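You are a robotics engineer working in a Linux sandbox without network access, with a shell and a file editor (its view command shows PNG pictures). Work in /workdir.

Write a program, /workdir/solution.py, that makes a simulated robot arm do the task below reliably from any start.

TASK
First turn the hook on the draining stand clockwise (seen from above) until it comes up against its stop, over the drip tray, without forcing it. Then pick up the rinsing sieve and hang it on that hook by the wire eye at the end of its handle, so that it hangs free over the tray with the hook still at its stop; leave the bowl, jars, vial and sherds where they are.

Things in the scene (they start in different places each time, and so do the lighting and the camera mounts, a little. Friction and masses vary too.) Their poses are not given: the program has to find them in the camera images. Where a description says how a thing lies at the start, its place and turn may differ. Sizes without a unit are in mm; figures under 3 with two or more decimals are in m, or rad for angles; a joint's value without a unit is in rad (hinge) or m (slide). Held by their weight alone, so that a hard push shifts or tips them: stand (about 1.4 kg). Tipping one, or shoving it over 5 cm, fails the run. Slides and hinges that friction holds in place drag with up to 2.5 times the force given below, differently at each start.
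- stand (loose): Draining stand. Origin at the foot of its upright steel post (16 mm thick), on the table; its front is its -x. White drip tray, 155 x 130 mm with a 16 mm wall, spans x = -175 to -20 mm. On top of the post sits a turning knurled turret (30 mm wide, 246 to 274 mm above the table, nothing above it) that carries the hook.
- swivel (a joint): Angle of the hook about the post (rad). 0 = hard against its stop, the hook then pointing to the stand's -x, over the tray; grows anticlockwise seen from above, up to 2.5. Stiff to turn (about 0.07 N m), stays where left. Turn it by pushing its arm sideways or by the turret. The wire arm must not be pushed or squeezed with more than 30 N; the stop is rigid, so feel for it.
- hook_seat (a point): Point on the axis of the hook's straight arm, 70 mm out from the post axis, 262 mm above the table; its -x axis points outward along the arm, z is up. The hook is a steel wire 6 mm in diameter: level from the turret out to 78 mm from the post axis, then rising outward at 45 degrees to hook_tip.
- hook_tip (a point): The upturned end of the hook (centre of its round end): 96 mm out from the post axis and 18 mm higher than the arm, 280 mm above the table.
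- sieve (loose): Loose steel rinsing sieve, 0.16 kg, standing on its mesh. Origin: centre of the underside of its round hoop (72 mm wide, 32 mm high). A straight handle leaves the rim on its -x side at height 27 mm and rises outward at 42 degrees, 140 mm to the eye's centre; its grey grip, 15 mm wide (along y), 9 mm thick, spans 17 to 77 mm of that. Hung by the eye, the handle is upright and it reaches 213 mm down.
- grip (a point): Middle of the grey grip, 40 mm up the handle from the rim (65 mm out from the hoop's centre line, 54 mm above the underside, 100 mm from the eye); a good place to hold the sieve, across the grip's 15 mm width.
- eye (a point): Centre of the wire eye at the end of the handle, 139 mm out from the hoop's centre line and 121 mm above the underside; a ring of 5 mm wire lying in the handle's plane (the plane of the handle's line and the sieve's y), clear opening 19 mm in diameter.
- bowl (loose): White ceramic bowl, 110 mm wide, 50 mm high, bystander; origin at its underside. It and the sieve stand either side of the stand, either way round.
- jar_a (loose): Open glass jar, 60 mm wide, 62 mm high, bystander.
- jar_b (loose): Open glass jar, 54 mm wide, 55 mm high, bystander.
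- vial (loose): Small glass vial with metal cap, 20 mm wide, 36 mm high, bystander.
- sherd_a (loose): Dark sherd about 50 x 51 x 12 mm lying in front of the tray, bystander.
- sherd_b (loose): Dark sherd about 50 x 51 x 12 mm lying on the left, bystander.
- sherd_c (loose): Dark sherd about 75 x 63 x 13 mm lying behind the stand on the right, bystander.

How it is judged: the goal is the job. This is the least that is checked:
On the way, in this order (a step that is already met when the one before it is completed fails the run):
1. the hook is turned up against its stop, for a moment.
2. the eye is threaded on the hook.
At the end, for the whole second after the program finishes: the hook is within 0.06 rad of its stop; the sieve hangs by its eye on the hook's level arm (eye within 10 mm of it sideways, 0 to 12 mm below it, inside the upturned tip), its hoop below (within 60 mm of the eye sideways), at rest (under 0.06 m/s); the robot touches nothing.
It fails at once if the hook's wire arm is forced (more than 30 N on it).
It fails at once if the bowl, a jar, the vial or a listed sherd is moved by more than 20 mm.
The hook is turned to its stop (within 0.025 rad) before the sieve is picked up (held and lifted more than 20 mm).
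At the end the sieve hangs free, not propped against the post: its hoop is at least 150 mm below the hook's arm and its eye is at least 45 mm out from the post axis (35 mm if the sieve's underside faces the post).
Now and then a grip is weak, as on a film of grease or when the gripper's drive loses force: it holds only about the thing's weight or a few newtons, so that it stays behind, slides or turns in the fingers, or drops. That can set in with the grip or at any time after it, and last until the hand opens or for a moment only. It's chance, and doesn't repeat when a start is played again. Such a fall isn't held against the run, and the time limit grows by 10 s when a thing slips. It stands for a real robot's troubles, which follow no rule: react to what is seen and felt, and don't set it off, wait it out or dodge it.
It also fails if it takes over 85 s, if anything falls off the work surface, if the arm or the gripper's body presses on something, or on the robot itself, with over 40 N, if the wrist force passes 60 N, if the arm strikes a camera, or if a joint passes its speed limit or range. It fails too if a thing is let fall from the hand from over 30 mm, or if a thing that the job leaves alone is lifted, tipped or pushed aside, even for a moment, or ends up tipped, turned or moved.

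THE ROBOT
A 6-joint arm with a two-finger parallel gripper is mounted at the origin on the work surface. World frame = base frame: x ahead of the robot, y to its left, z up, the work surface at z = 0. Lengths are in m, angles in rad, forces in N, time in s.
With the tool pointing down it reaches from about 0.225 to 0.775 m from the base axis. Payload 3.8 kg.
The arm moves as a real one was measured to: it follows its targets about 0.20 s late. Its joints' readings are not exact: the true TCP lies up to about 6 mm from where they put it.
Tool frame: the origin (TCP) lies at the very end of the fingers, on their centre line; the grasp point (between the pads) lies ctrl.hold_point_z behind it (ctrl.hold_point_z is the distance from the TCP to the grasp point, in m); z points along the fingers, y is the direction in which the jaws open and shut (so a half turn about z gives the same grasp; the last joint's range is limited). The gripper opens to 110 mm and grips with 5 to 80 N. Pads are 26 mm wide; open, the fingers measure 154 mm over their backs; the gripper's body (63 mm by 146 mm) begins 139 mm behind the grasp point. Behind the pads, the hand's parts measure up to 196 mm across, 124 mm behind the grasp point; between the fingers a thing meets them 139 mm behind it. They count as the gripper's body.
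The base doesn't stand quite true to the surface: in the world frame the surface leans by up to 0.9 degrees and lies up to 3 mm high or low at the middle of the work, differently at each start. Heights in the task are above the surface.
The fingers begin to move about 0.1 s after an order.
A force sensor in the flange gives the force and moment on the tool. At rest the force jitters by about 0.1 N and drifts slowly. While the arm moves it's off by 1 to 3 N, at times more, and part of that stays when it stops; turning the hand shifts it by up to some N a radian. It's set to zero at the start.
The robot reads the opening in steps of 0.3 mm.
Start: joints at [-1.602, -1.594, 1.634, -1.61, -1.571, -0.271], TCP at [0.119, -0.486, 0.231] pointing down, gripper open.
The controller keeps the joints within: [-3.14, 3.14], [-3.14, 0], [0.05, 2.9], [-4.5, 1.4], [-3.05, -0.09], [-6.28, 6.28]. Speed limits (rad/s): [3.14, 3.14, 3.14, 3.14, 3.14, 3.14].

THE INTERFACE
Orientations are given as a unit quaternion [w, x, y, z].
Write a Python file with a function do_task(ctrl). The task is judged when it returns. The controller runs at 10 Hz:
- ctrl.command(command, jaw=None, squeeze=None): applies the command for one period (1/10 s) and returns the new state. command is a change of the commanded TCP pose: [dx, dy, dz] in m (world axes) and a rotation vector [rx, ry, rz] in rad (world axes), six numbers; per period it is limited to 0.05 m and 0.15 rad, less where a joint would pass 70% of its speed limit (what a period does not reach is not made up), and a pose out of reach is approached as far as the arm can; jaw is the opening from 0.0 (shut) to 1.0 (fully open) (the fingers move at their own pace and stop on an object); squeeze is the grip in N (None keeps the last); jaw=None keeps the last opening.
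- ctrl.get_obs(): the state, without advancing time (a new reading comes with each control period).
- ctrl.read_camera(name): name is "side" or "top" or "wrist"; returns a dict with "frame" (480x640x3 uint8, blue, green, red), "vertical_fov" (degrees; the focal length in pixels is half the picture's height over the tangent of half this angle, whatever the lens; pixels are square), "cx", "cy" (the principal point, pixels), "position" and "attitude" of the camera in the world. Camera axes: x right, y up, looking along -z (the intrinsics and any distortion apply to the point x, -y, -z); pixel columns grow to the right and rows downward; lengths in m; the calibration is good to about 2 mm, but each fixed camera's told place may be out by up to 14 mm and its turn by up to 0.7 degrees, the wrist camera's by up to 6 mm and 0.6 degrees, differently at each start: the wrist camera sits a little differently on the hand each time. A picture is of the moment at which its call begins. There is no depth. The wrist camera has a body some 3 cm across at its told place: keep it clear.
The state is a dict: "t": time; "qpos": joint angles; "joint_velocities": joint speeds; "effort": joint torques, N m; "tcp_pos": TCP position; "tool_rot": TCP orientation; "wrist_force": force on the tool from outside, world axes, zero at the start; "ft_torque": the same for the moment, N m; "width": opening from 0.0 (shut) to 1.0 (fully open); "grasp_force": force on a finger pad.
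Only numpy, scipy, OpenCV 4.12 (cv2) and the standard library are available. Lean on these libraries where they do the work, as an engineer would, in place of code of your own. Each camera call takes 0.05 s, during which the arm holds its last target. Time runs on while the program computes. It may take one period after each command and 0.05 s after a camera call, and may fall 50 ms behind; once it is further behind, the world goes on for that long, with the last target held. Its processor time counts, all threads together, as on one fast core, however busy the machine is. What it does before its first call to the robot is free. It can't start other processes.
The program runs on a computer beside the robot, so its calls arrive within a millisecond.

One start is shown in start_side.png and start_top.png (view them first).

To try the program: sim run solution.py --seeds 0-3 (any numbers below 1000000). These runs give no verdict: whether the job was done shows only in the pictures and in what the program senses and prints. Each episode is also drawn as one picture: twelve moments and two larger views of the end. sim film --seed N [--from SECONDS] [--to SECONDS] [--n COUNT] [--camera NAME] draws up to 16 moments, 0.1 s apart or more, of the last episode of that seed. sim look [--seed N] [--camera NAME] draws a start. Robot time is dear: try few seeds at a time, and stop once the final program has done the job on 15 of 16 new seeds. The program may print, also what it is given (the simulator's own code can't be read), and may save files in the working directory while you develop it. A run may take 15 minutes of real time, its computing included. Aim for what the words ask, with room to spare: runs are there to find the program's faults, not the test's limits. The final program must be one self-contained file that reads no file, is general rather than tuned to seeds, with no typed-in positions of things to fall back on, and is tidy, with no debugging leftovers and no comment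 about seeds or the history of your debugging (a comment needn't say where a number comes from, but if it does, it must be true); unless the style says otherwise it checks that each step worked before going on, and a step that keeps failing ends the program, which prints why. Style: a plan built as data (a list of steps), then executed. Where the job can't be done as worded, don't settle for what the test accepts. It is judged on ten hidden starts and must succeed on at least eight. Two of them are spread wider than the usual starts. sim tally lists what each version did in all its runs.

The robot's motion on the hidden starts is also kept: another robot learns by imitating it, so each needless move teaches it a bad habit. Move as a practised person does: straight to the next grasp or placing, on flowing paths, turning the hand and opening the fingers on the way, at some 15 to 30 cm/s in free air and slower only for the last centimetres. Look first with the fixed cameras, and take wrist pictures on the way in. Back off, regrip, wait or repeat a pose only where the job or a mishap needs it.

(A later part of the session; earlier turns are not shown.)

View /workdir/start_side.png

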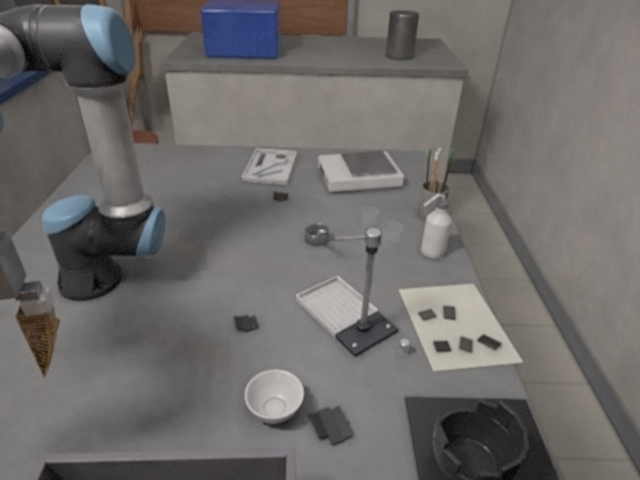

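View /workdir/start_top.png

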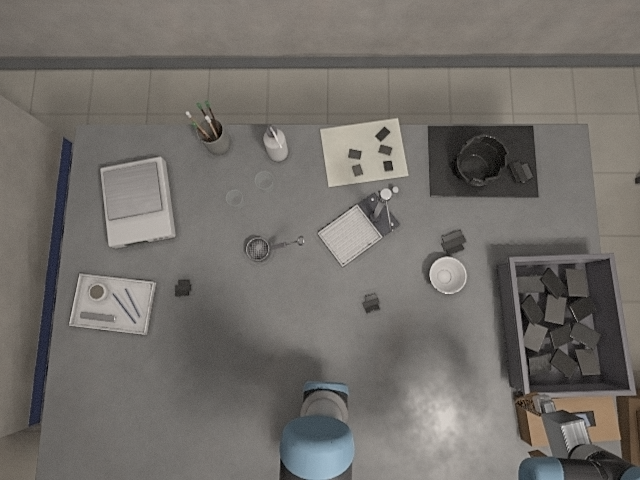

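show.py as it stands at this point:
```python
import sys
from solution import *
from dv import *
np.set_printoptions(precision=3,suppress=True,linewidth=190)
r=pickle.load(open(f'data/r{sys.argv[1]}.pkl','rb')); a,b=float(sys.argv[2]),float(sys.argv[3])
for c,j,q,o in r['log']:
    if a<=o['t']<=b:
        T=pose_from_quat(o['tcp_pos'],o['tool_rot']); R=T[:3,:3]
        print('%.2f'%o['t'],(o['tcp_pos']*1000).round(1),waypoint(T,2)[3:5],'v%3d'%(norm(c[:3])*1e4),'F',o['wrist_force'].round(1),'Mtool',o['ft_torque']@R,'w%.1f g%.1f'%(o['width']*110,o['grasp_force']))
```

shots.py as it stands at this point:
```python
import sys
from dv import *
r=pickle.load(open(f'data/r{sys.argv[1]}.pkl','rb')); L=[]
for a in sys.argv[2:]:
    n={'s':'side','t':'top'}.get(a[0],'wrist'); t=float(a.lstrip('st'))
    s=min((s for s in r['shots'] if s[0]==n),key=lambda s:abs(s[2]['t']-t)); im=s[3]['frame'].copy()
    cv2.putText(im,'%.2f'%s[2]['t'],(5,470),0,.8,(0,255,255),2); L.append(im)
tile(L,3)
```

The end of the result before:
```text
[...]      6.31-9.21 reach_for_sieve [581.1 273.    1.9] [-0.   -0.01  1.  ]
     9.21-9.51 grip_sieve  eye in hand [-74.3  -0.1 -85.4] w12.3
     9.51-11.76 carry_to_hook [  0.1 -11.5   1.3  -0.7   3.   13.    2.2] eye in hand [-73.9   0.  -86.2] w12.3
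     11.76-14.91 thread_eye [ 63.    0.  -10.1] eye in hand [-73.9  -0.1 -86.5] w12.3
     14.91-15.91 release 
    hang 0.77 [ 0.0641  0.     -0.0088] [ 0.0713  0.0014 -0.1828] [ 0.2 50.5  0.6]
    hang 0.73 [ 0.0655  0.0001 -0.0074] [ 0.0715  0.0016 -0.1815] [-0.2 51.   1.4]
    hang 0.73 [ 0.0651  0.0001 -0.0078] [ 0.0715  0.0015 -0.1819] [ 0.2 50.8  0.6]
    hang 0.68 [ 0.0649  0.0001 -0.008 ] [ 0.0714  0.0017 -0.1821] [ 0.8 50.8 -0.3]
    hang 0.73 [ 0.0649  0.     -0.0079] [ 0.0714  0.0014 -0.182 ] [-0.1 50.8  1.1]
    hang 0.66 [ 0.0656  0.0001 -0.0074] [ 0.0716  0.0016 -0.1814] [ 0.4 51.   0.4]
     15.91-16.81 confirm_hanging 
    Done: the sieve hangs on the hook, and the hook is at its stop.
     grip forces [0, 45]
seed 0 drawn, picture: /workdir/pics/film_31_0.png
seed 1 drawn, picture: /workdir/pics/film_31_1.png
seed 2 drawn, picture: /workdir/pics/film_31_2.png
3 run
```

```bash
cd /workdir; python3 show.py 0 5 7; python3 show.py 0 10.3 11.3; python3 show.py 0 14.4 18.2; python3 show.py 1 4.5 6.2;  python3 shots.py 1 12.3 12.9 13.4 13.8 14.2 14.6 15 15.3 17.5
```

View /workdir/m.png

View /workdir/pics/film_31_2.png

```text
5.12 [489.8  44.7 251.4] [ 2.747 -0.   ] v103 F [-9.  -3.3 -1.4] Mtool [0.549 0.288 0.031] w36.1 g0.6
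5.22 [494.3  51.5 251.8] [ 2.641 -0.   ] v103 F [-7.1 -3.2 -0.5] Mtool [0.571 0.25  0.014] w36.1 g0.6
5.32 [500.3  58.5 252.1] [ 2.521 -0.   ] v103 F [-7.2 -1.8 -2.4] Mtool [0.535 0.276 0.013] w36.1 g0.6
5.47 [510.   67.5 252.2] [ 2.35 -0.  ] v104 F [-6.5 -0.6 -0.8] Mtool [0.483 0.16  0.011] w36.1 g0.6
5.57 [516.8  72.1 252.4] [ 2.243 -0.   ] v 95 F [-5.6 -1.4 -0.8] Mtool [0.494 0.099 0.001] w36.1 g0.6
5.67 [524.7  76.3 252.5] [ 2.129 -0.   ] v 74 F [-2.8 -0.4 -0.5] Mtool [ 0.395  0.034 -0.007] w36.1 g0.6
5.77 [532.3  79.6 252.7] [ 2.023 -0.   ] v 52 F [-2.9 -0.7 -1. ] Mtool [ 0.355 -0.093 -0.004] w36.1 g0.6
5.87 [538.7  81.9 252.9] [1.937 0.   ] v 30 F [-1.5 -1.2 -0.3] Mtool [ 0.288 -0.246 -0.016] w36.1 g0.6
5.97 [543.5  83.2 253. ] [1.875 0.   ] v 15 F [-1.1 -1.   0.4] Mtool [ 0.283 -0.259 -0.025] w36.1 g0.5
6.07 [546.6  83.9 253.1] [1.833 0.   ] v 15 F [-1.  -0.3 -0.3] Mtool [ 0.277 -0.248 -0.03 ] w36.1 g0.5
6.17 [548.8  84.3 253.1] [1.804 0.   ] v 15 F [-1.1 -0.7  0. ] Mtool [ 0.268 -0.235 -0.008] w36.1 g0.5
6.27 [550.6  84.5 253.1] [1.78 0.  ] v 15 F [-1.3 -1.2 -0.8] Mtool [ 0.274 -0.27  -0.024] w36.1 g0.5
6.37 [552.3  84.7 253.1] [1.757 0.   ] v 15 F [-0.6 -1.  -0.3] Mtool [ 0.25  -0.257 -0.034] w36.1 g0.5
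6.47 [553.9  84.8 253.1] [1.736 0.   ] v 15 F [-1.2 -0.9 -0.1] Mtool [ 0.274 -0.247 -0.029] w36.1 g0.5
6.57 [555.3  84.7 253.1] [1.715 0.   ] v 15 F [-3.5 -2.1  0.6] Mtool [ 1.071 -0.411 -0.069] w36.1 g1.8
6.67 [556.6  84.7 253.2] [1.697 0.   ] v 44 F [-2.3 -1.3  1.7] Mtool [ 1.028 -0.353 -0.04 ] w36.1 g1.8
6.77 [555.7  84.5 253.4] [1.701 0.001] v 28 F [-2.6 -1.9 -0.9] Mtool [ 0.898 -0.472 -0.054] w36.1 g1.6
6.87 [553.8  84.3 254.4] [1.709 0.   ] v 67 F [-0.7  0.4 -1.7] Mtool [ 0.25  -0.04  -0.008] w36.1 g0.5
6.97 [552.   84.1 258.3] [1.714 0.   ] v111 F [ 0.2 -0.1 -1.1] Mtool [-0.042  0.009 -0.005] w36.1 g0.0
10.32 [ 482.8 -246.1   52.3] [ 4.017 -0.   ] v 53 F [ -9.4 -12.1  -0.2] Mtool [0.025 0.514 0.134] w49.9 g0.0
10.42 [ 482.8 -246.    45. ] [ 4.017 -0.   ] v 28 F [ -9.3 -11.4  -0.1] Mtool [0.021 0.496 0.132] w49.9 g0.0
10.52 [ 482.8 -245.9   40.1] [ 4.016 -0.001] v  3 F [ -9.4 -11.4  -0.5] Mtool [0.037 0.502 0.131] w49.9 g0.0
10.62 [ 482.8 -245.8   37.4] [ 4.016 -0.001] v  0 F [ -9.2 -11.7   0.1] Mtool [0.024 0.496 0.124] w49.9 g0.0
10.72 [ 482.8 -245.8   36.3] [ 4.016 -0.001] v  0 F [ -9.1 -11.8   0.7] Mtool [0.049 0.504 0.136] w24.1 g0.0
10.82 [ 482.9 -245.7   36. ] [ 4.016 -0.001] v  0 F [-10.4  -9.7   4.8] Mtool [-0.691  0.305  0.21 ] w12.3 g45.0
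10.92 [ 482.9 -245.7   36.1] [ 4.016 -0.001] v 34 F [-10.3 -10.7   2. ] Mtool [-0.46   0.599  0.195] w12.3 g45.0
11.02 [ 482.7 -245.6   37.4] [ 4.016 -0.001] v 69 F [ -9.  -11.7  -2.4] Mtool [0.034 0.394 0.135] w12.3 g45.0
11.12 [ 482.6 -245.4   41.7] [ 4.015 -0.001] v122 F [ -9.9 -12.5  -3.1] Mtool [0.095 0.453 0.144] w12.3 g45.0
11.27 [ 481.6 -242.6   52.6] [ 4.    -0.001] v186 F [ -9.8 -12.1  -2.4] Mtool [0.148 0.485 0.117] w12.3 g45.0
14.52 [526.  147.8 196.7] [1.802 0.521] v 52 F [ 0.1 -0.9 -5.1] Mtool [-0.077  1.52   0.014] w12.3 g45.0
14.62 [527.3 143.3 194. ] [1.801 0.532] v 47 F [ 0.2 -1.4 -5.5] Mtool [-0.065  1.548  0.011] w12.3 g45.0
14.77 [528.4 137.9 190.2] [1.801 0.546] v 42 F [ 0.4 -0.7 -5. ] Mtool [-0.048  1.61   0.021] w12.3 g45.0
14.87 [529.  134.9 188.1] [1.802 0.555] v 38 F [-0.1 -1.5 -5.7] Mtool [-0.047  1.612  0.018] w12.3 g45.0
15.02 [529.7 130.7 185.3] [1.804 0.567] v 49 F [-0.1 -1.3 -5.7] Mtool [-0.057  1.67   0.036] w12.3 g45.0
15.12 [530.3 127.8 183.3] [1.805 0.576] v 49 F [-0.3 -1.  -5.2] Mtool [-0.028  1.696  0.019] w12.3 g45.0
15.27 [531.1 123.  179.8] [1.809 0.591] v 49 F [-0.  -1.4 -5.7] Mtool [-0.044  1.741  0.013] w12.3 g45.0
15.37 [531.7 119.9 177.7] [1.812 0.601] v 49 F [ 0.  -1.6 -6.1] Mtool [-0.05   1.75   0.019] w12.3 g45.0
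15.47 [532.4 116.2 175.2] [1.814 0.613] v 49 F [-0.4 -1.2 -5.9] Mtool [-0.036  1.808  0.019] w12.3 g45.0
15.62 [533.4 110.9 171.7] [1.818 0.633] v 49 F [ 1.4 -1.5 -5.3] Mtool [-0.081  1.844  0.02 ] w12.3 g45.0
15.72 [534.2 107.5 169.8] [1.818 0.646] v 49 F [ 0.7 -1.1 -5.5] Mtool [-0.054  1.891  0.032] w12.3 g45.0
15.82 [535.1 103.6 167.7] [1.819 0.663] v 49 F [-0.2 -1.7 -6.1] Mtool [-0.047  1.933  0.026] w12.3 g45.0
15.97 [536.4  98.  164.6] [1.82  0.688] v 49 F [ 0.5 -1.3 -6.4] Mtool [-0.067  2.004  0.008] w12.3 g45.0
16.07 [537.3  94.6 162.8] [1.82  0.704] v 49 F [ 0.4 -1.9 -6.3] Mtool [-0.058  2.024  0.026] w12.3 g45.0
16.17 [538.3  90.6 160.9] [1.821 0.722] v 48 F [ 0.4 -2.  -6.6] Mtool [-0.064  2.087  0.012] w12.3 g45.0
16.32 [539.6  84.9 158.4] [1.821 0.751] v 48 F [-0.3 -2.  -6.2] Mtool [-0.035  2.154  0.042] w12.3 g45.0
16.42 [540.4  81.2 157.5] [1.822 0.77 ] v 49 F [-0.1 -2.5 -7. ] Mtool [-0.06   2.215  0.031] w12.3 g45.0
16.52 [541.5  76.9 156.7] [1.822 0.794] v 49 F [ 0.2 -2.2 -6.7] Mtool [-0.075  2.26   0.018] w12.3 g45.0
16.67 [543.   70.8 156. ] [1.823 0.829] v 49 F [ 0.1 -2.1 -7.1] Mtool [-0.05   2.378  0.034] w12.3 g45.0
16.77 [544.   66.9 155.9] [1.823 0.847] v 46 F [ 0.2 -2.7 -7.6] Mtool [-0.074  2.388  0.039] w12.3 g45.0
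16.87 [545.   62.8 155.6] [1.824 0.863] v 34 F [ 0.8 -3.  -6.8] Mtool [-0.076  2.411  0.03 ] w12.3 g45.0
16.97 [546.   59.  155.1] [1.824 0.873] v 23 F [-0.1 -3.4 -7.4] Mtool [-0.063  2.424  0.01 ] w12.3 g45.0
17.07 [546.7  56.1 154.3] [1.824 0.878] v 15 F [ 0.6 -2.9 -6.8] Mtool [-0.074  2.431  0.021] w12.3 g45.0
17.17 [547.2  54.2 153.3] [1.824 0.881] v 15 F [ 0.2 -3.  -7.1] Mtool [-0.054  2.44   0.018] w12.3 g45.0
17.27 [547.4  53.3 152. ] [1.824 0.882] v 16 F [ 0.4 -3.3 -7.5] Mtool [-0.079  2.456  0.023] w12.3 g45.0
17.37 [547.5  52.9 150.6] [1.824 0.882] v 15 F [ 0.5 -3.5 -7.3] Mtool [-0.069  2.45   0.016] w12.3 g45.0
17.47 [547.5  52.8 149. ] [1.824 0.882] v 15 F [ 0.2 -4.2 -7.4] Mtool [-0.064  2.437  0.021] w12.3 g45.0
17.57 [547.5  52.8 147.4] [1.824 0.882] v 16 F [ 0.1 -3.1 -8.5] Mtool [-0.07   2.48   0.039] w12.3 g45.0
17.67 [547.8  52.6 146.4] [1.823 0.883] v 12 F [-1.  -3.1 -0.7] Mtool [0.093 0.796 0.062] w12.3 g45.0
17.77 [548.1  52.5 145.9] [1.822 0.884] v 30 F [-1.5 -2.   4.2] Mtool [ 0.201 -0.302  0.089] w12.3 g45.0
17.87 [547.6  52.7 145.3] [1.824 0.883] v  0 F [ 0.1 -2.7 -6. ] Mtool [-0.049  2.146  0.035] w37.6 g0.0
17.97 [547.7  52.8 146. ] [1.823 0.883] v 44 F [ 0.6 -3.2 -5.7] Mtool [-0.079  2.076  0.042] w48.4 g0.0
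18.07 [547.3  54.4 147.6] [1.824 0.883] v 89 F [ 0.8 -2.8 -5.9] Mtool [-0.083  2.094  0.02 ] w49.9 g0.0
18.17 [546.2  58.6 151.1] [1.824 0.883] v134 F [ 0.8 -3.8 -7.1] Mtool [-0.077  2.087  0.039] w49.9 g0.0
4.56 [ 605.6 -102.2  246.8] [3.274 0.   ] v101 F [1.9 6.2 1.2] Mtool [0.369 0.088 0.114] w36.1 g0.6
4.71 [606.5 -88.9 246.6] [3.105 0.   ] v103 F [ 2.9  4.9 -0.2] Mtool [ 0.327 -0.09   0.1  ] w36.1 g0.5
4.81 [608.3 -80.9 246.6] [2.998 0.   ] v103 F [2.2 4.9 1. ] Mtool [ 0.347 -0.076  0.094] w36.1 g0.6
4.91 [611.4 -72.3 246.7] [2.877 0.   ] v103 F [ 1.4  3.7 -0.3] Mtool [ 0.346 -0.011  0.073] w36.1 g0.6
5.06 [617.3 -60.5 246.9] [2.709 0.   ] v 82 F [ 1.2  3.5 -0.4] Mtool [ 0.274 -0.119  0.049] w36.1 g0.5
5.16 [621.2 -54.5 246.9] [2.617 0.   ] v 60 F [2.  2.3 0.3] Mtool [ 0.262 -0.241  0.042] w36.1 g0.5
5.26 [625.3 -49.2 246.8] [2.533 0.   ] v 38 F [ 2.2  3.  -0.8] Mtool [ 0.244 -0.233  0.051] w36.1 g0.5
5.36 [628.7 -45.1 246.6] [2.467 0.   ] v 16 F [2.1 1.6 0.2] Mtool [ 0.222 -0.199  0.048] w36.1 g0.5
5.46 [631.1 -42.5 246.4] [2.423 0.   ] v 15 F [1.8 1.9 0.3] Mtool [ 0.239 -0.155  0.043] w36.1 g0.5
5.56 [632.9 -40.9 246.3] [2.393 0.   ] v 15 F [2.2 1.9 0.5] Mtool [ 0.239 -0.156  0.041] w36.1 g0.5
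5.66 [634.3 -39.7 246.2] [2.368 0.   ] v 15 F [1.3 1.9 0.3] Mtool [ 0.24  -0.149  0.031] w36.1 g0.4
5.76 [635.7 -38.6 246.2] [2.346 0.   ] v 15 F [1.6 1.5 0.5] Mtool [ 0.238 -0.147  0.043] w36.1 g0.4
5.86 [637.  -37.6 246.2] [2.325 0.   ] v 15 F [1.4 1.  0.2] Mtool [ 0.244 -0.166  0.016] w36.1 g0.4
5.96 [638.3 -36.7 246.1] [2.304 0.   ] v 15 F [0.7 1.5 0.1] Mtool [ 0.233 -0.157  0.02 ] w36.1 g0.4
6.06 [639.5 -36.  246.1] [2.283 0.   ] v 15 F [ 0.2 -0.7  0.9] Mtool [ 1.035 -0.252 -0.002] w36.1 g1.7
6.16 [640.6 -35.4 246.2] [2.265 0.   ] v 44 F [-0.5 -0.1  1.4] Mtool [ 1.    -0.203 -0.01 ] w36.1 g1.8
```

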